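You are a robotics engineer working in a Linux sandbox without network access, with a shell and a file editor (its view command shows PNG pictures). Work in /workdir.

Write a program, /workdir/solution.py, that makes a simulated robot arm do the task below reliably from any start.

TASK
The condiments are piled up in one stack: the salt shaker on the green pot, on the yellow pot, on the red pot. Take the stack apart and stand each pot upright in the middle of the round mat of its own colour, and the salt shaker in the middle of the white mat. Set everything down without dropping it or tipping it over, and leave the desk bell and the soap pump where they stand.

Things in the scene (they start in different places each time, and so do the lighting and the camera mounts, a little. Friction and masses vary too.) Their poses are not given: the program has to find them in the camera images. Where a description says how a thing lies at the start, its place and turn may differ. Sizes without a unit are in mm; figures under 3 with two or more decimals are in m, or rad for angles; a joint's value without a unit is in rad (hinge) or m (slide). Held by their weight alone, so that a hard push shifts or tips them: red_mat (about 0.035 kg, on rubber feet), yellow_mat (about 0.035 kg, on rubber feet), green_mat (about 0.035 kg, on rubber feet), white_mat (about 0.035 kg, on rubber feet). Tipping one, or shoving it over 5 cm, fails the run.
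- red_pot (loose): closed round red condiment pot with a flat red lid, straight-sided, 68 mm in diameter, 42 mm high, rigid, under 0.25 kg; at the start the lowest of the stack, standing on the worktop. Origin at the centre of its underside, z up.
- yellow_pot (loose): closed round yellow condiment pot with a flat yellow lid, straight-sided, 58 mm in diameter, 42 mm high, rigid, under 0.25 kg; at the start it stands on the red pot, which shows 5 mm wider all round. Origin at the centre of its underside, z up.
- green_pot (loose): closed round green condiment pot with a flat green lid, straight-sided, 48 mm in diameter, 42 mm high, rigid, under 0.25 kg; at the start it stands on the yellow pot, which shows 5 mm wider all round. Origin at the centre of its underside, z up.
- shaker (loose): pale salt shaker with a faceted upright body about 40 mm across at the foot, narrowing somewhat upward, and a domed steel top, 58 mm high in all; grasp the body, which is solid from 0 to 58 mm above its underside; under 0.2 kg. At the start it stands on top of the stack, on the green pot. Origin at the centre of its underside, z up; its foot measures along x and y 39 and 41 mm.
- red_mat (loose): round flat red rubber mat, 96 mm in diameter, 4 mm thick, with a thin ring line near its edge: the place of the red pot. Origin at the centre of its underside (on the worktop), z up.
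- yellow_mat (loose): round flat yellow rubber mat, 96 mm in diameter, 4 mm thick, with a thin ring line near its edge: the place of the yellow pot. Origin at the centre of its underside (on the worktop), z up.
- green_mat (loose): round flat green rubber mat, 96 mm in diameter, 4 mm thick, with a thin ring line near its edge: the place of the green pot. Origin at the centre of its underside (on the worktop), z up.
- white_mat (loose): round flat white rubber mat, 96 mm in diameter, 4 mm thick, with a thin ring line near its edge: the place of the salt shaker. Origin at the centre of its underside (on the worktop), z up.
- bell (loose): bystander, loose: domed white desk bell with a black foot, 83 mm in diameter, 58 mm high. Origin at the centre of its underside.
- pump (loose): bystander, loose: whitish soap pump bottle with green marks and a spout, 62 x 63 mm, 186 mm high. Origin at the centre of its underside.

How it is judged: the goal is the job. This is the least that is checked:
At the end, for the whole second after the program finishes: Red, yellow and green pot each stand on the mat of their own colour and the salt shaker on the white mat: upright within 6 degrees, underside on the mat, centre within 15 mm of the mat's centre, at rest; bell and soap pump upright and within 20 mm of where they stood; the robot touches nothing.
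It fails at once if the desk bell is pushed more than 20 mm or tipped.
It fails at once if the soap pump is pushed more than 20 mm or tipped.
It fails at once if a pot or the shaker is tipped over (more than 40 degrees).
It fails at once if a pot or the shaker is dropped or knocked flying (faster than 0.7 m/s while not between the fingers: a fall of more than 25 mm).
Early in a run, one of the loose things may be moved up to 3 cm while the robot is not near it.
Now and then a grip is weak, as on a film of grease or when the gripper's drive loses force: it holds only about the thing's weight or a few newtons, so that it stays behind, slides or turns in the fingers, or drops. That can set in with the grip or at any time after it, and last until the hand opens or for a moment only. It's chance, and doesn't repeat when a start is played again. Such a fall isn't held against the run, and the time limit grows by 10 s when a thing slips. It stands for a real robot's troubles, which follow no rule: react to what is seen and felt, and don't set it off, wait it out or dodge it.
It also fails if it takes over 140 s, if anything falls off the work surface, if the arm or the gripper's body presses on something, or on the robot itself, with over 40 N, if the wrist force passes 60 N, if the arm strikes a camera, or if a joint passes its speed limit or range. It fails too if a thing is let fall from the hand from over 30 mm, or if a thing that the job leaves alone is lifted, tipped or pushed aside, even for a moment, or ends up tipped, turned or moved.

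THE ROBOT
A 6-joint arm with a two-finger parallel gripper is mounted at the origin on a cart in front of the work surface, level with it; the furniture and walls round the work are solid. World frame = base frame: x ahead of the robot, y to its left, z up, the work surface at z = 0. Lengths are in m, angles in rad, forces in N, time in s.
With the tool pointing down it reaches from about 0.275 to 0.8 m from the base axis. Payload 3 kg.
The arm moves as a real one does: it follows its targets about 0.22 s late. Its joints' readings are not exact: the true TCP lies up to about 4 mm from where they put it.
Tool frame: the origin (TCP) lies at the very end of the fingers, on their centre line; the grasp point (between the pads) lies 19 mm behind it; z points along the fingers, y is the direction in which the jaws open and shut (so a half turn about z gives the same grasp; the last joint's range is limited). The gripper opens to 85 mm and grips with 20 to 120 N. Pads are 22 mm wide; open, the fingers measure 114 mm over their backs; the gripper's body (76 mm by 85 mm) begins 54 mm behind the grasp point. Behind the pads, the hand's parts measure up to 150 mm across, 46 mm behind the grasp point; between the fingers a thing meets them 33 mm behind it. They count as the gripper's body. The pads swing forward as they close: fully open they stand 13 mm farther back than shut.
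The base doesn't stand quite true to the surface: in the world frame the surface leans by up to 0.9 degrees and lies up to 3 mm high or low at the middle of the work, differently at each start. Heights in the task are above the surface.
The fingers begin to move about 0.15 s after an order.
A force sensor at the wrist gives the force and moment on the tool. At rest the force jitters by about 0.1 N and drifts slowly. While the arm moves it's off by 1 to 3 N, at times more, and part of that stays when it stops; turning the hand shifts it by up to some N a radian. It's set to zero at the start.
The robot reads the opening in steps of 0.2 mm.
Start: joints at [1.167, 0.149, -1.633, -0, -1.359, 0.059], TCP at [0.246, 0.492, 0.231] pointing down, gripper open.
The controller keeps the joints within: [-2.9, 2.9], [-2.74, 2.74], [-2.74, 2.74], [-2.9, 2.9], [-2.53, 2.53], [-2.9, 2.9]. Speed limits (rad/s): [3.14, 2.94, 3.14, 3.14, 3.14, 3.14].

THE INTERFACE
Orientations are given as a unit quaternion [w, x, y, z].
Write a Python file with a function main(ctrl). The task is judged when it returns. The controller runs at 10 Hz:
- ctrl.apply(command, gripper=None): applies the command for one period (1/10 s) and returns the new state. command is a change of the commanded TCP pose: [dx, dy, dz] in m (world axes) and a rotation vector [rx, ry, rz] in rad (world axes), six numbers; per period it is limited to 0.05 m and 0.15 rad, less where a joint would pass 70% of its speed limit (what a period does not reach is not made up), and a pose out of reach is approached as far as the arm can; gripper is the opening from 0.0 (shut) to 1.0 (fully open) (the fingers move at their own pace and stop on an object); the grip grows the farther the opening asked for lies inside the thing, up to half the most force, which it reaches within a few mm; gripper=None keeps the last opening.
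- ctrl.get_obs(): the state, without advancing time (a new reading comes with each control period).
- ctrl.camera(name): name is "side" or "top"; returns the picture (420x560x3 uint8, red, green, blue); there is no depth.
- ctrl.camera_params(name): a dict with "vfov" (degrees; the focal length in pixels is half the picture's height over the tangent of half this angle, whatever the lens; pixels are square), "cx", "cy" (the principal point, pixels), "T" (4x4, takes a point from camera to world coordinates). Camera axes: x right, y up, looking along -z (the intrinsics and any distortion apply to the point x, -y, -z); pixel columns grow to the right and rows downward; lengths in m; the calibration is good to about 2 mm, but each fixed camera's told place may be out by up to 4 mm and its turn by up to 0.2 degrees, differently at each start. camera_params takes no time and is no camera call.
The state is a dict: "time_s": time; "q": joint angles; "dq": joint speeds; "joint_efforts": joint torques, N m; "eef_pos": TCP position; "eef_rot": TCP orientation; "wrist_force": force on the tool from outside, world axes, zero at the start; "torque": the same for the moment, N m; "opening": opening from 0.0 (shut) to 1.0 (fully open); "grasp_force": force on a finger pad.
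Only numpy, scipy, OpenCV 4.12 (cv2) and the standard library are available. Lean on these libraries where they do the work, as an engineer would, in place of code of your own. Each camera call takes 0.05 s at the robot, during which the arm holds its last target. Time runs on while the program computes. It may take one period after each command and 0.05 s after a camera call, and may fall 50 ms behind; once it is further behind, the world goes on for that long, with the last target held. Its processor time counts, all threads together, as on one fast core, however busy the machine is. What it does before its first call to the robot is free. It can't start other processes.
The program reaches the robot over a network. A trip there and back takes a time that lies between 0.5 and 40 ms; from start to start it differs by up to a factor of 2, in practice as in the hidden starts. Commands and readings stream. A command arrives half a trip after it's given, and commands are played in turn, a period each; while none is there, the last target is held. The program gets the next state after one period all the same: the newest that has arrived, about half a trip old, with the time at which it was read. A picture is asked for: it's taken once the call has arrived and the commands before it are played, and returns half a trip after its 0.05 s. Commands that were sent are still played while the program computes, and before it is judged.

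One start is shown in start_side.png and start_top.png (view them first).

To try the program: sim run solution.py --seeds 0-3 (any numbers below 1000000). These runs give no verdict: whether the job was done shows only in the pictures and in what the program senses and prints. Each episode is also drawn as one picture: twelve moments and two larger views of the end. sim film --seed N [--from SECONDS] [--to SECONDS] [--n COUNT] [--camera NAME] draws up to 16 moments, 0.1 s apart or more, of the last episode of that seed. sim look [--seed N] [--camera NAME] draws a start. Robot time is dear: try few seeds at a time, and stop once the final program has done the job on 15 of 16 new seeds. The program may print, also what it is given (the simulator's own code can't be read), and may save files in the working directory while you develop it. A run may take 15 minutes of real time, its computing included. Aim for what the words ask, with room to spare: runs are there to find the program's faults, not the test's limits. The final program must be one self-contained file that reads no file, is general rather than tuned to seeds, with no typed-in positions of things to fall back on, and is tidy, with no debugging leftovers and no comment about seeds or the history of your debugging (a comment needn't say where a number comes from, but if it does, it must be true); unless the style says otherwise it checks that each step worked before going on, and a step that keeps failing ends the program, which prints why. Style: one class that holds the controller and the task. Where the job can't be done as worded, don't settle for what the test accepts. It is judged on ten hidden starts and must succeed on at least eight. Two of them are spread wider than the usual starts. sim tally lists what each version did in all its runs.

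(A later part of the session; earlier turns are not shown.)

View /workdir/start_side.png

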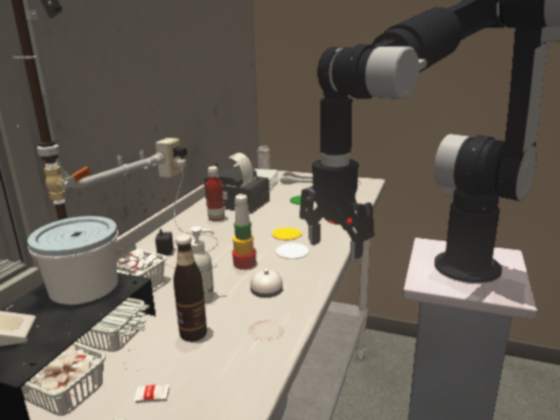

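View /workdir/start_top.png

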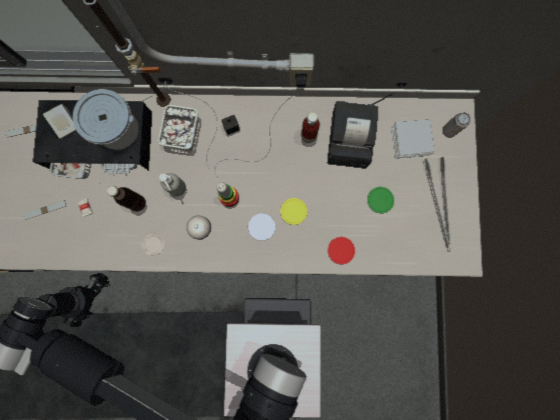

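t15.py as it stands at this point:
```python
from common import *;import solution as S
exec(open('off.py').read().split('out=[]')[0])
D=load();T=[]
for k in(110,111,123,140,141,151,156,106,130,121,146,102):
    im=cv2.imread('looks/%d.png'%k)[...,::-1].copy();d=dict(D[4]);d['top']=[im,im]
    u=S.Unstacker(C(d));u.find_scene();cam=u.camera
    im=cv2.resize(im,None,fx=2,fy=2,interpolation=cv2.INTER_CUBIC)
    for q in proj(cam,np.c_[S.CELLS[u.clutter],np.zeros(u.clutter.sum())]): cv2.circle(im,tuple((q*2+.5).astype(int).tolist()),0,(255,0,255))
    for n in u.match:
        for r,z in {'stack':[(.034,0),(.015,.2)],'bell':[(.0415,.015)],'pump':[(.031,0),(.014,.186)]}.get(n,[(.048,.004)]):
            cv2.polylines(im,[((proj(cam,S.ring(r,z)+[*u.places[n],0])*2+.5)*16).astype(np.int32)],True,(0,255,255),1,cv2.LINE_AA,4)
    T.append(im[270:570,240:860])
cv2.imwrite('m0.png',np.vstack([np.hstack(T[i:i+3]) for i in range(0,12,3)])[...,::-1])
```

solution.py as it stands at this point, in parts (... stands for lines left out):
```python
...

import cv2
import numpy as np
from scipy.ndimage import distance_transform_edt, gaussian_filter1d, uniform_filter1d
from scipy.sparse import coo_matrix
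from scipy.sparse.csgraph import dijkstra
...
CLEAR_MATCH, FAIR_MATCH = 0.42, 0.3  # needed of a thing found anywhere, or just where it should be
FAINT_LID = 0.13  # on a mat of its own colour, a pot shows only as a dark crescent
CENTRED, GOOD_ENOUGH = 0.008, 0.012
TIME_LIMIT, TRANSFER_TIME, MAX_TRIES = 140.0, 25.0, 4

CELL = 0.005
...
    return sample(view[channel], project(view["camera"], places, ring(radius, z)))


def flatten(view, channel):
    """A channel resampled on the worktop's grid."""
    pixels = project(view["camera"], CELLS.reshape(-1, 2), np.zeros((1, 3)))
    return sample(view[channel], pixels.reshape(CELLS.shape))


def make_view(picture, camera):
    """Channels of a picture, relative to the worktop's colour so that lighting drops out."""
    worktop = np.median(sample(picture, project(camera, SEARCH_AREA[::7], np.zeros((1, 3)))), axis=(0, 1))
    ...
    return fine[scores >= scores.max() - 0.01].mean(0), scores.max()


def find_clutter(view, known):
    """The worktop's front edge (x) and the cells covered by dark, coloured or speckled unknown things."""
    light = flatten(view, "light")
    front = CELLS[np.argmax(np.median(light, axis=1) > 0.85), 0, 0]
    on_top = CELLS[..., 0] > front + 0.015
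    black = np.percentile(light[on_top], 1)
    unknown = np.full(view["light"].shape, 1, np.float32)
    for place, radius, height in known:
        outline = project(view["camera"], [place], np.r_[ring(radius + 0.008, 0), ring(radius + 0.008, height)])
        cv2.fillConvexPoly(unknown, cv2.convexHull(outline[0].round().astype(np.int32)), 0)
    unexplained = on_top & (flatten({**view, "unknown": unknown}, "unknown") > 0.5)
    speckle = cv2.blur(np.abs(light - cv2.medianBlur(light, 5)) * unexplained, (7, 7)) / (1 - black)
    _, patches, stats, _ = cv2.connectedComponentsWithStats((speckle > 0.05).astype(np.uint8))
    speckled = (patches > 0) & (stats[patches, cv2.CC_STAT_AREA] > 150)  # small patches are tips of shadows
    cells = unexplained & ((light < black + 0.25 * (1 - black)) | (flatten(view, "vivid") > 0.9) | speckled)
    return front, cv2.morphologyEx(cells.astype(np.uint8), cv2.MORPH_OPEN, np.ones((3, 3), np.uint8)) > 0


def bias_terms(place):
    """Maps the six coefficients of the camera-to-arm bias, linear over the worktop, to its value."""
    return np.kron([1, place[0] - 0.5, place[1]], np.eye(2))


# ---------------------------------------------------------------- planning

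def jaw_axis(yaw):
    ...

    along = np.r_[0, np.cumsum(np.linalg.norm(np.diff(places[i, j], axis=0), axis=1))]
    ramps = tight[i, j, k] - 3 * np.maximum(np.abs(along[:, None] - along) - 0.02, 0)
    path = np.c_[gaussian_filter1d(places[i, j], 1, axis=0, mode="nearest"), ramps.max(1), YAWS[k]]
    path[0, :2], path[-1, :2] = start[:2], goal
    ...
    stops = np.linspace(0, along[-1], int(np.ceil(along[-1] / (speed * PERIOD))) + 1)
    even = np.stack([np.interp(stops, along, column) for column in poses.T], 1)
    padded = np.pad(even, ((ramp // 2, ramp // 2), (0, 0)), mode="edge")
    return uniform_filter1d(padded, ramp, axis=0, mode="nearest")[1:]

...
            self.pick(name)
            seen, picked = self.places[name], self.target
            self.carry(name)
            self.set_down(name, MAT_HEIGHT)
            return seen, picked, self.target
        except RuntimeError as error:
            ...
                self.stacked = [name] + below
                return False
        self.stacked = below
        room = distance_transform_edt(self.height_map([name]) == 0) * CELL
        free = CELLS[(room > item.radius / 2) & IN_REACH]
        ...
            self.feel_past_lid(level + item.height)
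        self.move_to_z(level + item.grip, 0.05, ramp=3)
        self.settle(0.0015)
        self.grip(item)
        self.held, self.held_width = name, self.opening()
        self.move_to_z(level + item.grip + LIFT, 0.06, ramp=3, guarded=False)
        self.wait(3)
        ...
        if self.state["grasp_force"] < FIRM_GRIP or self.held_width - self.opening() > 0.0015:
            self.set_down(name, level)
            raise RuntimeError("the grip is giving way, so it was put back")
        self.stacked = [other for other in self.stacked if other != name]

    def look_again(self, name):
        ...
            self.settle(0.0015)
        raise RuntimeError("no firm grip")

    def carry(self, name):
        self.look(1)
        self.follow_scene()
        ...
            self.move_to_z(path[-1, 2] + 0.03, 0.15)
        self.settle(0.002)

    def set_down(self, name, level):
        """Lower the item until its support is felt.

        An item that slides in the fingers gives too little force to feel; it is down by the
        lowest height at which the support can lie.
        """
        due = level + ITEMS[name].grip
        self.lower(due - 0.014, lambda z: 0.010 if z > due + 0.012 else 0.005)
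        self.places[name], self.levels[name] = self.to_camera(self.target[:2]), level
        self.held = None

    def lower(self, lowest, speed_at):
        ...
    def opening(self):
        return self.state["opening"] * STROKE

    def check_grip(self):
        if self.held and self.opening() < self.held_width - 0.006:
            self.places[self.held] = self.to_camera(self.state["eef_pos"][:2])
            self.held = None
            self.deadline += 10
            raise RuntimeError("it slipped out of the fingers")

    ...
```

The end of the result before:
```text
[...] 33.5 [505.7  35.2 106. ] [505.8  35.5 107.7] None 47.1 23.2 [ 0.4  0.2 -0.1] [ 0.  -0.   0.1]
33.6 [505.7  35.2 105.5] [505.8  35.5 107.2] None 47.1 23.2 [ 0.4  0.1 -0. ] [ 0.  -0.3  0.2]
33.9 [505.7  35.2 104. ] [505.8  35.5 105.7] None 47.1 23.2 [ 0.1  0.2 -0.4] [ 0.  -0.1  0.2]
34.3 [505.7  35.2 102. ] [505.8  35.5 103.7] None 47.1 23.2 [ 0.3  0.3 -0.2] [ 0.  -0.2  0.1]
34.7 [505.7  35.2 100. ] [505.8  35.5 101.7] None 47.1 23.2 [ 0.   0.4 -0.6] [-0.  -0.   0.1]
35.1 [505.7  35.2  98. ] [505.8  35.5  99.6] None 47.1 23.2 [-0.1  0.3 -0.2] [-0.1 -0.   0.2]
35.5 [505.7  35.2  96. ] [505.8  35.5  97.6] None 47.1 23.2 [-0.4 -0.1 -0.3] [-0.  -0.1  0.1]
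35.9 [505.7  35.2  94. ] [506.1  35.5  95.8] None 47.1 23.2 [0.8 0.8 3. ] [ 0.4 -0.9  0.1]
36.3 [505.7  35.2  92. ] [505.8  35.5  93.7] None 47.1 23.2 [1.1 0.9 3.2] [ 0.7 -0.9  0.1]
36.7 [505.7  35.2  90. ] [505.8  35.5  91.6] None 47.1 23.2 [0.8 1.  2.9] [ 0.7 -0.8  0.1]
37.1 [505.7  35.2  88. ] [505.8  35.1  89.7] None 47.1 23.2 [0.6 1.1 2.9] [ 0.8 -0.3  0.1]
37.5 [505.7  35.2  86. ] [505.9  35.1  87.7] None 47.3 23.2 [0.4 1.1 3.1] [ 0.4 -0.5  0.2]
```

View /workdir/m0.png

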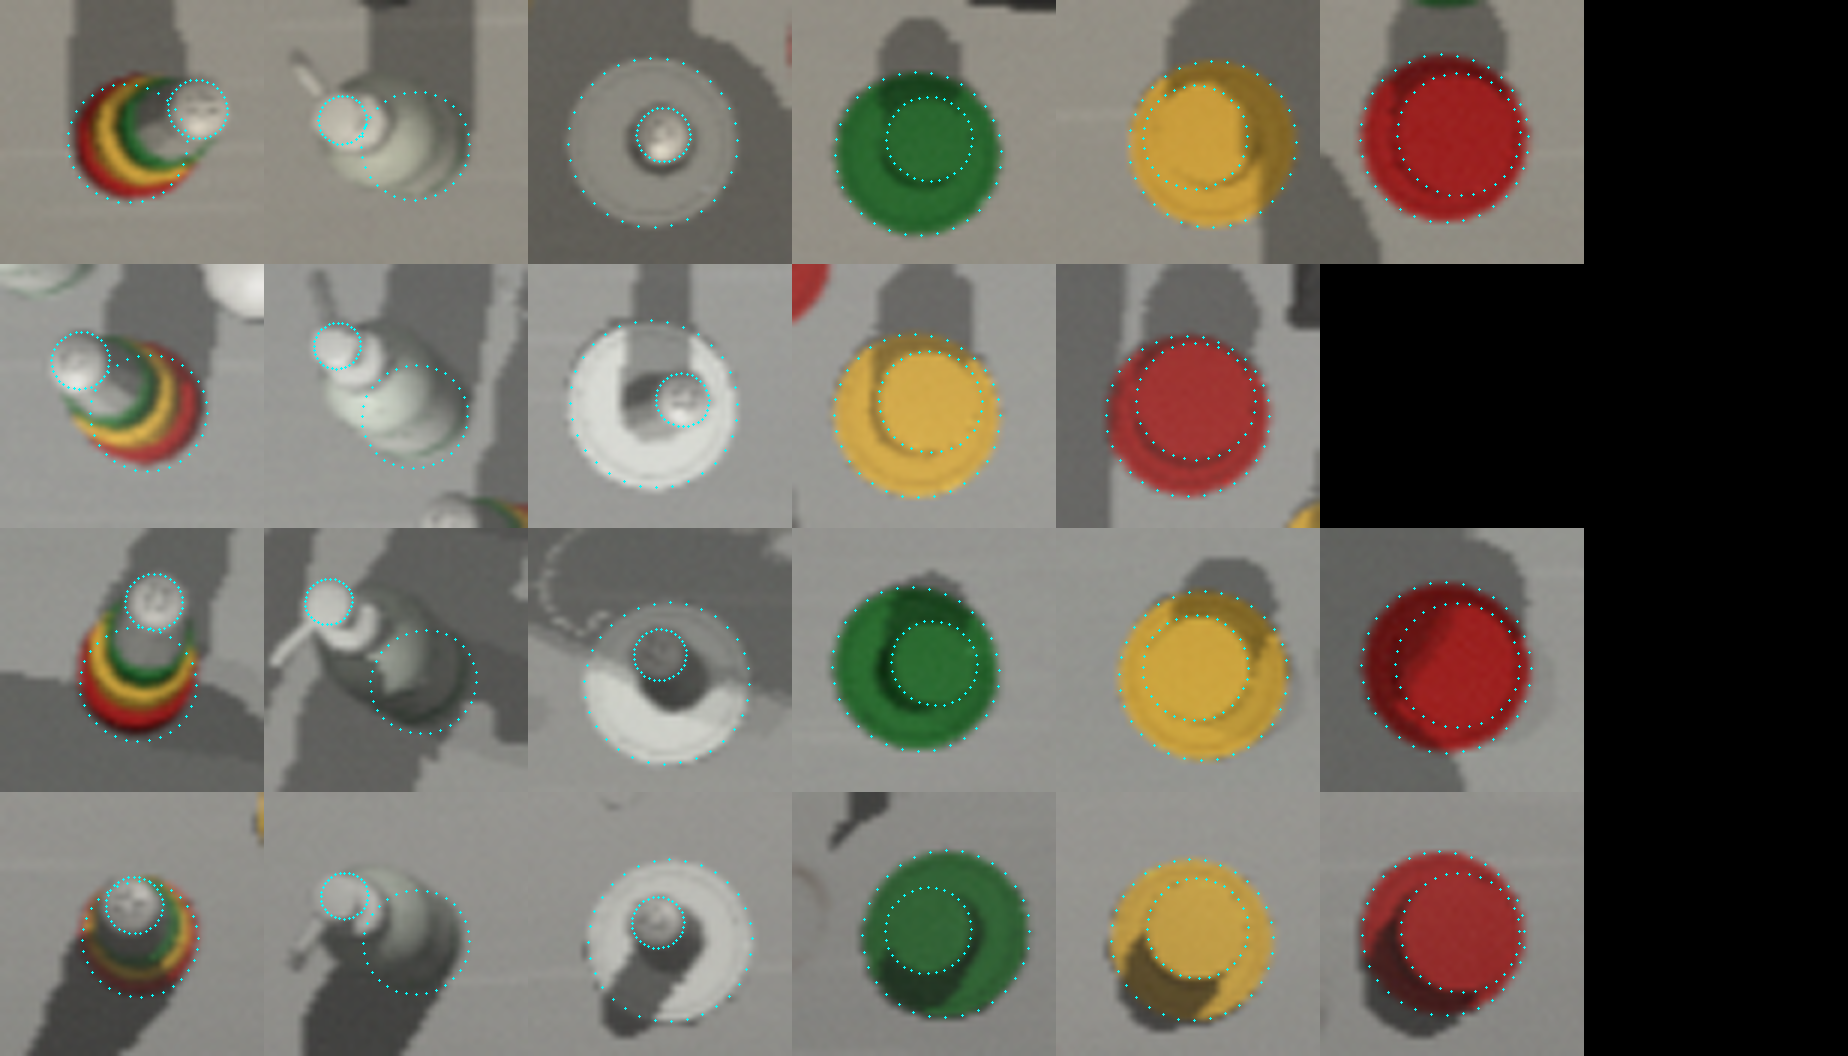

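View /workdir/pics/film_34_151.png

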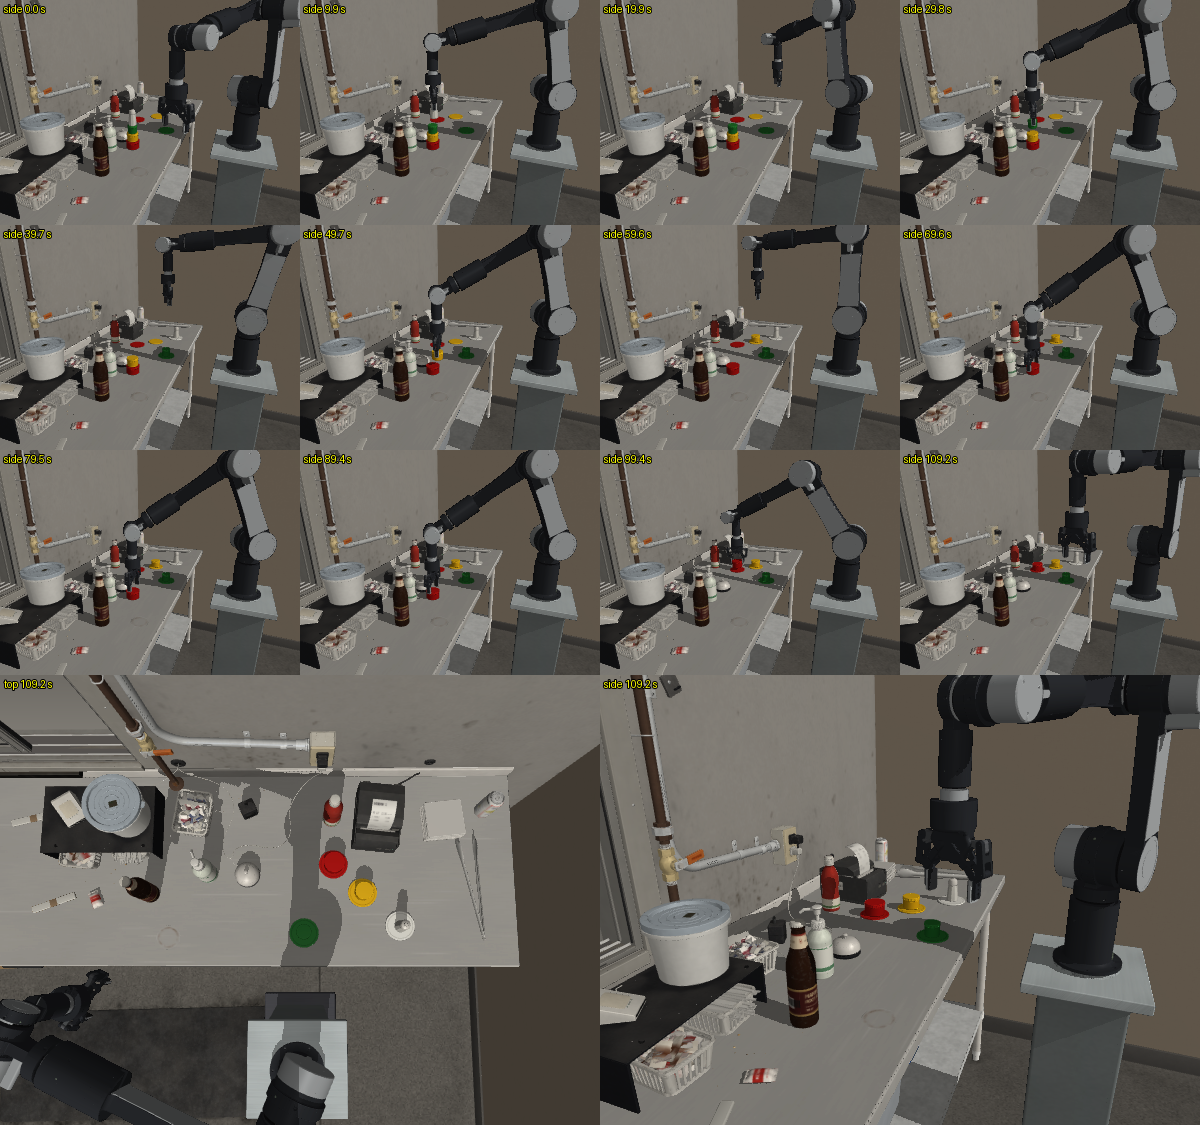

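```bash
cd /workdir; python3 - <<'E'
exec(open('ed.py').read())
cut("        self.grip(item)\n","        self.stacked = [other","        self.grip_and_lift(name)\n")
cut("    def grip(","    def carry(",'''    def grip_and_lift(self, name):
        """Lift the item in a firm grip; if the grip gives way, put it back and grip again."""
        foot = self.target
        for _ in range(MAX_TRIES):
            self.grip(name)
            if self.grip_is_firm():
                self.move_to_z(foot[2] + LIFT, 0.06, ramp=3, guarded=False)
                self.wait(3)
                self.check_grip()
                if self.grip_is_firm():
                    return
            self.say(f"{name}: weak grip; putting it back and gripping again")
            self.lower(foot[2] - 0.001, lambda z: 0.010 if z > foot[2] + 0.003 else 0.005)
            self.held = None
            self.wait(6, STROKE)
            self.move(foot, 0.03, ramp=1, guarded=False)
            self.settle(0.0015)
        raise RuntimeError("no firm grip")

    def grip(self, name):
        """Close lightly and tighten once the item is rising, as the pads swing forward and press it down."""
        foot, width = self.target, ITEMS[name].width
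        for gap in np.r_[0.019:0.003:-0.005, 0.0005:-0.006:-0.0005]:
            if self.step(foot, min(width + gap, STROKE))["grasp_force"] > 1.5 and gap < 0:
                break
        for _ in range(6):
            if self.step(self.target + [0, 0, 0.003, 0])["eef_pos"][2] > foot[2] + 0.001:
                break
        self.wait(3, width - 0.012)
        if self.opening() < width - 0.008:
            raise RuntimeError("the fingers closed on nothing")
        self.held, self.held_width = name, self.opening()

''')
rep('''    def check_grip(self):''','''    def grip_is_firm(self):
        return self.state["grasp_force"] > FIRM_GRIP and self.opening() > self.held_width - 0.0015

    def check_grip(self):''')
rep("self.set_down(name, MAT_HEIGHT)","self.set_down(name)")
rep("def set_down(self, name, level):","def set_down(self, name):")
rep("Lower the item until its support is felt.","Lower the item until the mat is felt.")
rep("lowest height at which the support can lie","lowest height at which the mat can lie")
rep("due = level + ITEMS","due = MAT_HEIGHT + ITEMS")
rep("self.to_camera(self.target[:2]), level\n","self.to_camera(self.target[:2]), MAT_HEIGHT\n")
rep("self.deadline += 10","self.deadline += SLIP_ALLOWANCE")
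rep("TIME_LIMIT, TRANSFER_TIME, MAX_TRIES = 140.0, 25.0, 4","TIME_LIMIT, SLIP_ALLOWANCE, TRANSFER_TIME = 140.0, 10.0, 25.0\nMAX_TRIES = 4")
cut("def find_clutter","def bias_terms",'''def find_clutter(view, known):
    """The worktop's front edge (x) and the cells covered by dark, coloured or speckled unknown things."""
    light = flatten(view["light"], view["camera"])
    front = CELLS[np.argmax(np.median(light, axis=1) > 0.85), 0, 0]
    on_top = CELLS[..., 0] > front + 0.015
    black = np.percentile(light[on_top], 1)
    light = (light - black) / (1 - black)

    unknown = np.ones_like(view["light"])
    for place, radius, height in known:
        rims = project(view["camera"], [place], np.r_[ring(radius + 0.008, 0), ring(radius + 0.008, height)])
        cv2.fillConvexPoly(unknown, cv2.convexHull(rims[0].round().astype(np.int32)), 0)
    unexplained = on_top & (flatten(unknown, view["camera"]) > 0.5)

    # A dark patch with nothing black in it is a shadow, and a small speckled one is a shadow's tip.
    dark = binary_propagation(unexplained & (light < 0.15), mask=unexplained & (light < 0.36))
    speckle = cv2.blur(np.abs(light - cv2.medianBlur(light, 5)) * unexplained, (7, 7))
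    _, patches, stats, _ = cv2.connectedComponentsWithStats((speckle > 0.05).astype(np.uint8))
    speckled = (patches > 0) & (stats[patches, cv2.CC_STAT_AREA] > 150)
    coloured = flatten(view["vivid"], view["camera"]) > 0.9
    return front, binary_opening(unexplained & (dark | speckled | coloured), np.ones((3, 3)))


''')
cut("def flatten","def make_view",'''def flatten(image, camera):
    """An image resampled on the worktop's grid."""
    return sample(image, project(camera, CELLS.reshape(-1, 2), np.zeros((1, 3))).reshape(CELLS.shape))


''')
rep("from scipy.ndimage import distance_transform_edt, gaussian_filter1d, uniform_filter1d","from scipy import ndimage")
for f in("distance_transform_edt","gaussian_filter1d","uniform_filter1d","binary_propagation","binary_opening"): s=s.replace(f+"(","ndimage."+f+"(")
save()
E
python3 t15.py; cat solution.py; awk 'length>120' solution.py
```

View /workdir/m0.png

```text
"""Take the stack of condiments apart and stand each one in the middle of its mat.

The top camera finds every thing by matching rings of known size against the picture.
Things are carried low, round the obstacles, so that one that slips lands on its foot, and
are set down by feel. Seeing where each one ends up tells how far camera and arm disagree.

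Lengths are in m. A pose is [x, y, z, yaw] of the TCP, with the tool pointing down.
"""
from types import SimpleNamespace

import cv2
import numpy as np
from scipy import ndimage
from scipy.sparse import coo_matrix
from scipy.sparse.csgraph import dijkstra
from scipy.spatial.transform import Rotation

# The things to move, top of the stack first. "width" is measured where the pads close and
# "grip" is the TCP's height over the underside. The shaker's height includes its steel cap,
# which the cameras show standing above the 58 mm body.
ITEMS = {
    "shaker": SimpleNamespace(mat="white", radius=0.020, width=0.0345, height=0.078, grip=0.036),
    "green": SimpleNamespace(mat="green", radius=0.024, width=0.048, height=0.042, grip=0.012),
    "yellow": SimpleNamespace(mat="yellow", radius=0.029, width=0.058, height=0.042, grip=0.011),
    "red": SimpleNamespace(mat="red", radius=0.034, width=0.068, height=0.042, grip=0.009),
}
STACK_LEVELS = {"red": 0.0, "yellow": 0.042, "green": 0.084, "shaker": 0.126}
HUES = {"red": (0, 27), "yellow": (52, 27), "green": (125, 45)}  # middle and half range, degrees
MAT_RADIUS, MAT_HEIGHT = 0.048, 0.004
BYSTANDERS = {"bell": (0.042, 0.058), "pump": (0.048, 0.186)}  # radius (with spout) and height
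CLUTTER_HEIGHT = 0.26  # assumed for everything else that stands on the worktop

# The hand as capsules along the jaw axis: radius, half length, underside above the TCP.
HAND = [(0.016, 0.042, 0.0), (0.024, 0.053, 0.035), (0.046, 0.0, 0.070)]
STROKE = 0.085
OPEN_SETBACK = 0.013  # of the fingertips behind the TCP when fully open
SENSOR_HEIGHT = 0.18  # of the wrist sensor over the open fingertips
YAWS = np.radians(np.arange(-135, 136, 15))
MAX_TWIST = 2.4  # yaw relative to the arm's bearing that keeps the last joint in range
MAX_REACH = 0.78

PERIOD = 0.1
TRAVEL_Z = 0.30
CARRY_GAP = 0.032  # between a carried thing and the worktop
LIFT = 0.035  # more than the pads overlap a thing, so one that stays behind leaves them
BUMP_FORCE, TOUCHDOWN_FORCE, FIRM_GRIP = 9.0, 4.0, 25.0
CLEAR_MATCH, FAIR_MATCH = 0.42, 0.3  # needed of a thing found anywhere, or just where it should be
FAINT_LID = 0.13  # on a mat of its own colour, a pot shows only as a dark crescent
CENTRED, GOOD_ENOUGH = 0.008, 0.012
TIME_LIMIT, SLIP_ALLOWANCE, TRANSFER_TIME = 140.0, 10.0, 25.0
MAX_TRIES = 4

CELL = 0.005
CELLS = np.stack(np.meshgrid(np.arange(0.25, 0.90, CELL), np.arange(-0.66, 0.66, CELL), indexing="ij"), -1)
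IN_REACH = (CELLS[..., 0] > 0.33) & (np.linalg.norm(CELLS, axis=-1) < 0.81)
SEARCH_AREA = CELLS[IN_REACH]
ANGLES = np.linspace(0, 2 * np.pi, 32, endpoint=False)


# ---------------------------------------------------------------- seeing

def ring(radius, z):
    return np.c_[radius * np.cos(ANGLES), radius * np.sin(ANGLES), np.full(len(ANGLES), z)]


def project(camera, places, offsets):
    """Pixels of every 3-D offset from every place on the worktop: places x offsets x 2."""
    turn, origin = camera["T"][:3, :3], camera["T"][:3, 3]
    feet = (np.c_[places, np.zeros(len(places))] - origin) @ turn
    local = feet.astype(np.float32)[:, None] + (offsets @ turn).astype(np.float32)
    scale = np.float32(-210 / np.tan(np.radians(camera["vfov"]) / 2)) / local[..., 2]
    return np.stack([np.float32(camera["cx"]) + scale * local[..., 0],
                     np.float32(camera["cy"]) - scale * local[..., 1]], -1)


def sample(image, pixels):
    return cv2.remap(image, pixels, None, cv2.INTER_LINEAR, borderMode=cv2.BORDER_REPLICATE)


def probe(view, channel, places, radius, z):
    """A channel's values round a level ring about each place: places x angles."""
    return sample(view[channel], project(view["camera"], places, ring(radius, z)))


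def flatten(image, camera):
    """An image resampled on the worktop's grid."""
    return sample(image, project(camera, CELLS.reshape(-1, 2), np.zeros((1, 3))).reshape(CELLS.shape))


def make_view(picture, camera):
    """Channels of a picture, relative to the worktop's colour so that lighting drops out."""
    worktop = np.median(sample(picture, project(camera, SEARCH_AREA[::7], np.zeros((1, 3)))), axis=(0, 1))
    rgb = np.maximum(picture / worktop, 0.01).astype(np.float32)
    hue, saturation, value = cv2.split(cv2.cvtColor(rgb, cv2.COLOR_RGB2HSV))
    r, g, b = cv2.split(rgb)
    light = (r + g + b) / 3
    vivid = np.clip((saturation - 0.15) / 0.2, 0, 1) * np.clip((value - 0.12) / 0.1, 0, 1)
    view = {"camera": camera, "light": light, "value": value, "vivid": vivid, "backdrop": light + vivid,
            "log_r": np.log(r), "log_b": np.log(b),
            "tint": (g - (r + b) / 2) / np.maximum(light, 0.4) * (saturation < 0.25)}
    for colour, (middle, spread) in HUES.items():
        view[colour] = vivid * np.clip((spread - np.abs((hue - middle + 180) % 360 - 180)) / 10 + 0.5, 0, 1)
    return view


def contrast(view, channel, places, high, low, scale):
    """How surely the ring `high` (radius, z) exceeds the ring `low` all the way round, -1 to 1."""
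    return np.tanh((probe(view, channel, places, *high) - probe(view, channel, places, *low)) / scale).mean(1)


def mat_score(view, places, colour):
    inside, outside = (MAT_RADIUS - 0.003, MAT_HEIGHT), (MAT_RADIUS + 0.003, MAT_HEIGHT)
    if colour != "white":
        return (probe(view, colour, places, *inside) - probe(view, colour, places, *outside)).mean(1)
    blue, red = (probe(view, c, places, *inside) - probe(view, c, places, *outside) for c in ("log_b", "log_r"))
    plain = 1 - np.maximum(probe(view, "vivid", places, *inside), probe(view, "vivid", places, *outside))
    rim, field = (probe(view, "light", places, radius, MAT_HEIGHT) for radius in (inside[0], 0.035))
    even = (rim > 0.5) * np.clip(2 - np.abs(rim - field) / 0.12, 0, 1)
    return (np.tanh(np.maximum(blue, blue - red) / 0.07) * plain * even).mean(1)


def stack_score(view, places):
    """Each pot's colour shows on the ledge round the next one, and no colour outside the stack."""
    ledges = [probe(view, c, places, ITEMS[c].radius - 0.002, STACK_LEVELS[c] + 0.04).mean(1) for c in HUES]
    spill = probe(view, "red", places, ITEMS["red"].radius + 0.003, 0.0).mean(1)
    return np.cbrt(np.prod(ledges, axis=0)) * (1 - spill)


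def bell_score(view, places):
    rim = (0.039, 0.018)
    return (contrast(view, "light", places, (0.022, 0.04), rim, 0.15)
            + contrast(view, "light", places, (0.047, 0.018), rim, 0.1)) / 2


def outline(view, channel, places, foot, top, scale):
    """How surely an upright thing between the rings `foot` and `top` is darker than its surroundings.

    Also gives, for each direction, the share by which the foot and not the top forms the outline.
    """
    eye = view["camera"]["T"][:3, 3]
    lean = (places - eye[:2]) * (top[1] - foot[1]) / (eye[2] - top[1])
    foot_shows = np.clip((foot[0] - top[0] - lean @ ring(1, 0)[:, :2].T) / 0.004, 0, 1)
    at_foot, at_top = (np.tanh((probe(view, channel, places, radius + 0.004, z)
                                - probe(view, channel, places, radius - 0.002, z)) / scale) for radius, z in (foot, top))
    return (foot_shows * at_foot + (1 - foot_shows) * at_top).mean(1), foot_shows


def pump_score(view, places):
    """A light head on a faintly green bottle that darkens towards its outline."""
    head = contrast(view, "light", places, (0.008, 0.18), (0.022, 0.17), 0.2)
    edge, _ = outline(view, "light", places, (0.030, 0.005), (0.030, 0.105), 0.15)
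    tint = contrast(view, "tint", places, (0.024, 0.08), (0.048, 0.06), 0.03)
    pale = (probe(view, "light", places, 0.022, 0.11) > 0.4) * (1 - probe(view, "vivid", places, 0.022, 0.11))
    return (head + 2 * edge + tint) / 4 * pale.mean(1) * np.clip(tint / 0.4, 0, 1)


def shaker_score(view, places, level):
    """A light cap on a dark body, against a backdrop that is lighter or coloured."""
    cap_z = level + 0.072
    edge, body_shows = outline(view, "backdrop", places, (0.020, level), (0.0145, cap_z), 0.3)
    cap, body = (probe(view, "light", places, radius, cap_z) for radius in (0.010, 0.0165))
    plain = 1 - probe(view, "vivid", places, 0.010, cap_z).mean(1)
    return (edge + (np.tanh((cap - body) / 0.3) * body_shows).sum(1) / body_shows.sum(1)) / 2 * plain


def lid_score(view, places, colour, level, mat):
    """An even disc of the pot's colour with an edge. The rim of its own mat is no such edge."""
    radius, z = ITEMS[colour].radius, level + ITEMS[colour].height
    inside, outside = (probe(view, colour, places, radius + d, z) for d in (-0.003, 0.003))
    lit, shaded = (probe(view, "value", places, radius + d, z) for d in (-0.003, 0.003))
    mat_pixels = project(view["camera"], [mat], ring(MAT_RADIUS, MAT_HEIGHT))[0]
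    centre = mat_pixels.mean(0)
    beyond = np.linalg.norm(project(view["camera"], places, ring(radius + 0.003, z)) - centre, axis=2)
    off_rim = np.abs(beyond - np.linalg.norm(mat_pixels - centre, axis=1).mean() - 0.5) > 2
    middle = np.maximum(np.median(probe(view, "value", places, radius / 2, z), axis=1, keepdims=True), 0.1)
    edge = (1 - outside) * off_rim + outside * np.tanh((lit - shaded) / middle / 0.3)
    return (inside * edge - np.abs(lit / middle - 1)).mean(1)


def square(centre, reach, step):
    steps = np.arange(-reach, reach + step / 2, step)
    return np.asarray(centre) + np.stack(np.meshgrid(steps, steps), -1).reshape(-1, 2)


def best_place(score, places, handicap=0.0):
    """The best of the places, after any handicap, refined to under a millimetre, and its score."""
    fine = square(places[np.argmax(score(places) - handicap)], 0.003, 0.0005)
    scores = score(fine)
    return fine[scores >= scores.max() - 0.01].mean(0), scores.max()


def find_clutter(view, known):
    """The worktop's front edge (x) and the cells covered by dark, coloured or speckled unknown things."""
    light = flatten(view["light"], view["camera"])
    front = CELLS[np.argmax(np.median(light, axis=1) > 0.85), 0, 0]
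    on_top = CELLS[..., 0] > front + 0.015
    black = np.percentile(light[on_top], 1)
    light = (light - black) / (1 - black)

    unknown = np.ones_like(view["light"])
    for place, radius, height in known:
        rims = project(view["camera"], [place], np.r_[ring(radius + 0.008, 0), ring(radius + 0.008, height)])
        cv2.fillConvexPoly(unknown, cv2.convexHull(rims[0].round().astype(np.int32)), 0)
    unexplained = on_top & (flatten(unknown, view["camera"]) > 0.5)

    # A dark patch with nothing black in it is a shadow, and a small speckled one is a shadow's tip.
    dark = ndimage.binary_propagation(unexplained & (light < 0.15), mask=unexplained & (light < 0.36))
    speckle = cv2.blur(np.abs(light - cv2.medianBlur(light, 5)) * unexplained, (7, 7))
    _, patches, stats, _ = cv2.connectedComponentsWithStats((speckle > 0.05).astype(np.uint8))
    speckled = (patches > 0) & (stats[patches, cv2.CC_STAT_AREA] > 150)
    coloured = flatten(view["vivid"], view["camera"]) > 0.9
    return front, ndimage.binary_opening(unexplained & (dark | speckled | coloured), np.ones((3, 3)))


def bias_terms(place):
    """Maps the six coefficients of the camera-to-arm bias, linear over the worktop, to its value."""
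    return np.kron([1, place[0] - 0.5, place[1]], np.eye(2))


# ---------------------------------------------------------------- planning

def jaw_axis(yaw):
    return np.array([np.sin(yaw), -np.cos(yaw)])


def capsule_distance(offsets, yaw, half_length):
    axis = jaw_axis(yaw)
    along = np.clip(offsets @ axis, -half_length, half_length)
    return np.linalg.norm(offsets - along[..., None] * axis, axis=-1)


def twist_allowed(places):
    return np.abs(np.arctan2(places[..., 1], places[..., 0])[..., None] - YAWS) < MAX_TWIST


def crowding(heights, place, z):
    """For each yaw, how much room the open hand lacks at this place and height (0: plenty)."""
    lack = np.zeros(len(YAWS))
    near = np.linalg.norm(CELLS - place, axis=-1) < 0.13
    for radius, half_length, underside in HAND:
        offsets = CELLS[near & (heights > max(z + underside - 0.012, 0))] - place
        if len(offsets):
            lack += [max(0.04 + radius - capsule_distance(offsets, yaw, half_length).min(), 0) ** 2 for yaw in YAWS]
    return np.where(twist_allowed(place), np.sqrt(lack), np.inf)


def lowest_safe_z(heights, parts, margin):
    """Lowest TCP height over every second cell and each yaw that keeps all parts clear."""
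    offsets = square((0, 0), 0.12, CELL).reshape(49, 49, 2).transpose(1, 0, 2)
    tops = np.where(heights > 0, heights + 0.022, -1).astype(np.float32)
    half_turn = []
    for yaw in YAWS[:12]:
        floors = [cv2.dilate(tops, (capsule_distance(offsets, yaw, half_length) <= radius + margin).astype(np.uint8))
                  - underside for radius, half_length, underside in parts]
        half_turn.append(np.max(floors, axis=0)[::2, ::2])
    return np.stack([half_turn[k % 12] for k in range(len(YAWS))], -1)


def plan_carry(heights, front, item, start, goal):
    """Poses from start to over the goal: low and wide of obstacles, over them only if need be."""
    parts = HAND + [(item.radius, 0.0, -item.grip)]
    low = item.grip + CARRY_GAP
    tight, roomy = (np.maximum(lowest_safe_z(heights, parts, margin), low) for margin in (0.014, 0.04))
    places = CELLS[::2, ::2]
    outside = (places[..., 0] < front + 0.06) | (np.linalg.norm(places, axis=-1) > MAX_REACH)
    cost = (1 + 4 * (tight > low) + 50 * (tight - low) + (roomy > low) + 10 * (roomy - low)
            + 50 * outside[..., None] + 1000 * ~twist_allowed(places))

    nodes = np.arange(cost.size).reshape(cost.shape)
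    links = [(nodes[:-1], nodes[1:], 0.01), (nodes[:, :-1], nodes[:, 1:], 0.01),
             (nodes[:-1, :-1], nodes[1:, 1:], 0.014), (nodes[:-1, 1:], nodes[1:, :-1], 0.014),
             (nodes[..., :-1], nodes[..., 1:], 0.02)]
    tails, heads = (np.concatenate([link[end].ravel() for link in links]) for end in (0, 1))
    lengths = np.concatenate([np.full(a.size, length) for a, _, length in links])
    graph = coo_matrix((lengths * (cost.flat[tails] + cost.flat[heads]) / 2, (tails, heads)), (cost.size,) * 2)

    def nodes_at(place):
        return nodes[tuple(np.round((place - places[0, 0]) / (2 * CELL)).astype(int))]

    source = nodes_at(start[:2])[np.argmin(np.abs(YAWS - start[3]))]
    distance, previous = dijkstra(graph.tocsr(), directed=False, indices=source, return_predecessors=True)
    ends = nodes_at(goal)
    route = [ends[np.argmin(distance[ends] + 40 * crowding(heights, goal, item.grip + MAT_HEIGHT))]]
    while route[-1] != source:
        route.append(previous[route[-1]])
    i, j, k = np.unravel_index(route[::-1], cost.shape)
< truncated lines 287-427 >
...that have been moved; one that is hidden keeps its last place."""
        for name, score, least in self.scorers():
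            place, match = best_place(score, square(self.places[name], 0.044, 0.004))
            shift = np.linalg.norm(place - self.places[name])
            if shift > 0.006 and match > max(least, 0.7 * self.match[name]):
                self.say(f"the {name} has moved by {shift * 1000:.0f} mm")
            elif match < 0.95 * self.match[name]:
                continue
            for moved in [name] + (self.stacked if name == "stack" else []):
                self.places[moved] = place

    def fit_item(self, name, level, places, handicap=0.0):
        if name == "shaker":
            return best_place(lambda p: shaker_score(self.view, p, level), places, handicap)
        return best_place(lambda p: lid_score(self.view, p, name, level, self.mat_of(name)), places, handicap)

    def find_lid(self, name):
        """Find the pot that has just become the top of the stack, and with it the rest."""
        for _ in range(MAX_TRIES):
            place, match = self.fit_item(name, self.levels[name], square(self.places[name], 0.044, 0.002))
            if match > CLEAR_MATCH:
                self.places.update(dict.fromkeys(self.stacked, place))
                return
            self.look()
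        raise RuntimeError(f"cannot see the lid of {name} on top of the stack")

    def find_item(self, name, released):
        """Find an item near where the hand let go of it, or else wherever it has come to stand.

        Tells whether it was seen where it was released.
        """
        item, last, is_pot = ITEMS[name], self.places[name], name in HUES
        if released:
            near = square(last, 0.014, 0.002)
            variance = np.linalg.eigvalsh(self.bias_spread(last))[-1] + 0.0025 ** 2
            place, match = self.fit_item(name, MAT_HEIGHT, near, 0.01 * ((near - last) ** 2).sum(1) / variance)
            if match > (FAINT_LID if is_pot else FAIR_MATCH):
                self.places[name] = place
                return True
        below = [other for other in self.stacked if other != name]
        if below:
            place, match = self.fit_item(name, STACK_LEVELS[name], square(self.places[below[0]], 0.02, 0.002))
            if match > (CLEAR_MATCH if is_pot else FAIR_MATCH) and np.linalg.norm(place - self.places[below[0]]) < ITEMS[below[0]].radius:
                self.places[name], self.levels[name] = place, STACK_LEVELS[name]
                self.stacked = [name] + below
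                return False
        self.stacked = below
        room = ndimage.distance_transform_edt(self.height_map([name]) == 0) * CELL
        free = CELLS[(room > item.radius / 2) & IN_REACH]
        for places in (free[np.linalg.norm(free - last, axis=1) < 0.12], free):
            place, match = self.fit_item(name, 0.0, places)
            on_mats = [other for other in ITEMS if np.linalg.norm(place - self.mat_of(other)) < MAT_RADIUS]
            if match > (FAINT_LID + 0.05 if is_pot and name in on_mats else CLEAR_MATCH):
                self.places[name], self.levels[name] = place, MAT_HEIGHT if on_mats else 0.0
                return False
        if not is_pot or self.miss(name) > GOOD_ENOUGH:
            raise RuntimeError(f"cannot see {name} standing upright")
        self.say(f"{name} is nowhere else and does not stand out from its mat; going by the hand's position")
        self.levels[name] = MAT_HEIGHT
        return False

    def solids(self, without=()):
        """Place, radius and top height of each known thing that is in the hand's way."""
        items = [(self.places[name], item.radius, self.levels[name] + item.height)
                 for name, item in ITEMS.items() if name not in without]
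        return items + [(self.places[name], *size) for name, size in BYSTANDERS.items()]

    def height_map(self, without):
        heights = self.clutter * CLUTTER_HEIGHT
        for place, radius, top in self.solids(without):
            heights = np.maximum(heights, top * (np.linalg.norm(CELLS - place, axis=-1) < radius + CELL / 2))
        return heights

    def to_arm(self, place):
        return place + bias_terms(place) @ self.bias

    def to_camera(self, spot):
        return spot - bias_terms(spot) @ self.bias

    def bias_spread(self, place):
        return bias_terms(place) @ self.bias_cov @ bias_terms(place).T

    def learn_bias(self, seen_before, picked, placed, seen_after):
        """Kalman update of the bias from one transfer, given the hand's pose at either end.

        The jaws centre an item along their own axis; its offset across them is carried along.
        """
        across = [np.array([np.cos(pose[3]), np.sin(pose[3])]) for pose in (picked, placed)]
        carried = np.outer(across[1], across[0])
        surprise = self.to_arm(seen_after) - placed[:2] - carried @ (self.to_arm(seen_before) - picked[:2])
        effect = carried @ bias_terms(seen_before) - bias_terms(seen_after)
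        gain = self.bias_cov @ effect.T @ np.linalg.inv(effect @ self.bias_cov @ effect.T + np.eye(2) * 0.002 ** 2)
        self.bias = self.bias + gain @ surprise
        self.bias_cov = self.bias_cov - gain @ effect @ self.bias_cov

    # ------------------------------------------------------------ picking and placing

    def grasp_yaw(self, name):
        """A yaw with room for the hand. Narrow things are gripped along the axis where the bias
        is least known, to learn it; wide ones along the axis where it is best known."""
        item, place = ITEMS[name], self.places[name]
        heights = self.height_map(self.stacked + [name] if name in self.stacked else [name])
        doubt = np.sqrt([jaw_axis(yaw) @ self.bias_spread(place) @ jaw_axis(yaw) for yaw in YAWS])
        cost = (crowding(heights, place, self.levels[name] + item.grip)
                + (-doubt if STROKE - item.width > 0.03 else doubt) + 0.0003 * np.abs(YAWS))
        return YAWS[np.argmin(cost)]

    def pick(self, name):
        item, level = ITEMS[name], self.levels[name]
        self.rise(0.25)
        if len(self.stacked) == len(ITEMS):
            self.look_again(name)
        spot, yaw = self.to_arm(self.places[name]), self.grasp_yaw(name)
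        self.move([*spot, TRAVEL_Z, yaw], 0.45)
        self.settle(0.004)
        self.move([*spot, level + item.height + 0.012, yaw], 0.25)
        self.settle(0.003)
        self.step(self.target, min(item.width + 0.036, STROKE))
        if name in HUES and (STROKE - item.width < 0.02 or name not in self.stacked):
            self.feel_past_lid(level + item.height)
        self.move_to_z(level + item.grip, 0.05, ramp=3)
        self.settle(0.0015)
        self.grip_and_lift(name)
        self.stacked = [other for other in self.stacked if other != name]

    def look_again(self, name):
        """Stop beside the item, out of the camera's line, and check that it has not been moved."""
        x, y = self.places[name]
        side = np.array([x, y + (0.14 if y > -0.15 else -0.04)])
        side *= min(1, MAX_REACH / np.linalg.norm(side))
        self.move([*side, TRAVEL_Z, self.grasp_yaw(name)], 0.45)
        self.look(1)
        self.follow_scene()

    def feel_past_lid(self, lid_z):
        """Ease the fingertips past a pot's lid, shifting towards a finger that lands on it."""
        flush = lid_z - OPEN_SETBACK
        axis = np.r_[jaw_axis(self.target[3]), 0]
        for _ in range(MAX_TRIES):
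            self.move_to_z(flush + 0.011, 0.04, ramp=3, guarded=False)
            self.wait(2)
            before = self.state
            if not self.lower(flush - 0.009, lambda z: 0.008):
                return
            force, torque = (self.state[key] - before[key] for key in ("wrist_force", "torque"))
            torque_at_tips = torque + np.cross([0, 0, SENSOR_HEIGHT], force)
            side = np.sign(torque_at_tips @ np.cross(axis, [0, 0, 1]))
            self.say("a finger landed on the lid; shifting over")
            self.move_to_z(flush + 0.015, 0.04, ramp=3, guarded=False)
            self.wait(3)
            self.move(self.target + np.r_[0.007 * side * axis, 0], 0.04, ramp=3, guarded=False)
        raise RuntimeError("the fingers do not get past the lid")

    def grip_and_lift(self, name):
        """Lift the item in a firm grip; if the grip gives way, put it back and grip again."""
        foot = self.target
        for _ in range(MAX_TRIES):
            self.grip(name)
            if self.grip_is_firm():
                self.move_to_z(foot[2] + LIFT, 0.06, ramp=3, guarded=False)
                self.wait(3)
                self.check_grip()
                if self.grip_is_firm():
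                    return
            self.say(f"{name}: weak grip; putting it back and gripping again")
            self.lower(foot[2] - 0.001, lambda z: 0.010 if z > foot[2] + 0.003 else 0.005)
            self.held = None
            self.wait(6, STROKE)
            self.move(foot, 0.03, ramp=1, guarded=False)
            self.settle(0.0015)
        raise RuntimeError("no firm grip")

    def grip(self, name):
        """Close lightly and tighten once the item is rising, as the pads swing forward and press it down."""
        foot, width = self.target, ITEMS[name].width
        for gap in np.r_[0.019:0.003:-0.005, 0.0005:-0.006:-0.0005]:
            if self.step(foot, min(width + gap, STROKE))["grasp_force"] > 1.5 and gap < 0:
                break
        for _ in range(6):
            if self.step(self.target + [0, 0, 0.003, 0])["eef_pos"][2] > foot[2] + 0.001:
                break
        self.wait(3, width - 0.012)
        if self.opening() < width - 0.008:
            raise RuntimeError("the fingers closed on nothing")
        self.held, self.held_width = name, self.opening()

    def carry(self, name):
        self.look(1)
        self.follow_scene()
        start = np.r_[self.to_camera(self.target[:2]), self.target[2:]]
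        path = plan_carry(self.height_map([name]), self.front, ITEMS[name], start, self.mat_of(name))
        path[:, :2] = [self.to_arm(place) for place in path[:, :2]]
        try:
            self.follow(path, 0.16, ramp=3)
        except RuntimeError as error:
            if not self.held:
                raise
            self.say(f"{name}: {error}; going over the top")
            self.rise(0.15)
            self.move([*path[-1, :2], TRAVEL_Z, path[-1, 3]], 0.25)
            self.move_to_z(path[-1, 2] + 0.03, 0.15)
        self.settle(0.002)

    def set_down(self, name):
        """Lower the item until the mat is felt.

        An item that slides in the fingers gives too little force to feel; it is down by the
        lowest height at which the mat can lie.
        """
        due = MAT_HEIGHT + ITEMS[name].grip
        self.lower(due - 0.014, lambda z: 0.010 if z > due + 0.012 else 0.005)
        self.places[name], self.levels[name] = self.to_camera(self.target[:2]), MAT_HEIGHT
        self.held = None

    def lower(self, lowest, speed_at):
        """Creep down, as contact is stiff, and tell whether something was felt."""
        rest = np.mean([self.step(self.target)["wrist_force"][2] for _ in range(2)])
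        while self.target[2] > lowest:
            stride = np.array([0, 0, speed_at(self.target[2]) * PERIOD, 0])
            self.step(self.target - stride)
            self.check_grip()
            if self.state["wrist_force"][2] - rest > TOUCHDOWN_FORCE:
                self.step(self.target + 2 * stride)
                return True
        return False

    def withdraw(self):
        """Open, rise straight up and get out of the camera's view."""
        for _ in range(20):
            if self.step(self.target, STROKE)["opening"] > 0.95:
                break
        else:
            raise RuntimeError("the gripper does not open")
        self.rise(0.25)
        self.move(self.lookout, 0.45)

    def opening(self):
        return self.state["opening"] * STROKE

    def grip_is_firm(self):
        return self.state["grasp_force"] > FIRM_GRIP and self.opening() > self.held_width - 0.0015

    def check_grip(self):
        if self.held and self.opening() < self.held_width - 0.006:
            self.places[self.held] = self.to_camera(self.state["eef_pos"][:2])
            self.held = None
            self.deadline += SLIP_ALLOWANCE
            raise RuntimeError("it slipped out of the fingers")

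    # ------------------------------------------------------------ moving

    def step(self, pose, width=None):
        """Command a pose, and perhaps a jaw width, for one period."""
        change = pose - self.target
        self.target = np.array(pose)
        self.state = self.ctrl.apply([*change[:3], 0, 0, change[3]], None if width is None else width / STROKE)
        return self.state

    def wait(self, periods, width=None):
        for _ in range(periods):
            self.step(self.target, width)

    def move(self, pose, speed, ramp=5, guarded=True):
        self.follow([pose], speed, ramp, guarded)

    def move_to_z(self, z, speed, ramp=5, guarded=True):
        self.move([*self.target[:2], z, self.target[3]], speed, ramp, guarded)

    def rise(self, speed):
        if self.target[2] < TRAVEL_Z - 0.001:
            self.move_to_z(TRAVEL_Z, speed, guarded=False)

    def follow(self, path, speed, ramp=5, guarded=True):
        """Run along a path; stop if the load is lost, and back off if something is hit."""
        rest = np.array(self.state["wrist_force"])
        trail = [self.target]
        for pose in time_path(np.vstack([self.target, path]), speed, ramp):
            self.step(pose)
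            trail.append(pose)
            self.check_grip()
            if guarded and np.linalg.norm(self.state["wrist_force"] - rest) > BUMP_FORCE:
                for earlier in trail[-3:-8:-2]:
                    self.step(earlier)
                self.wait(3)
                raise RuntimeError("the hand ran into something")

    def settle(self, tolerance):
        """Wait until the arm has arrived, making up any motion the controller cut short."""
        for periods in range(1, 31):
            self.step(self.target)
            self.check_grip()
            wanted = Rotation.from_euler("xz", [np.pi, self.target[3]])
            turn = (wanted * Rotation.from_quat(self.state["eef_rot"], scalar_first=True).inv()).as_rotvec()
            error = self.target[:3] - self.state["eef_pos"]
            if np.linalg.norm(error) < tolerance and np.linalg.norm(turn) < 0.02:
                return
            if periods % 10 == 0:
                self.state = self.ctrl.apply([*error, *turn])
        raise RuntimeError("the arm does not reach its target")


def main(ctrl):
    Unstacker(ctrl).run()
                                - probe(view, channel, places, radius - 0.002, z)) / scale) for radius, z in (foot, top))
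            if match > (CLEAR_MATCH if is_pot else FAIR_MATCH) and np.linalg.norm(place - self.places[below[0]]) < ITEMS[below[0]].radius:
```

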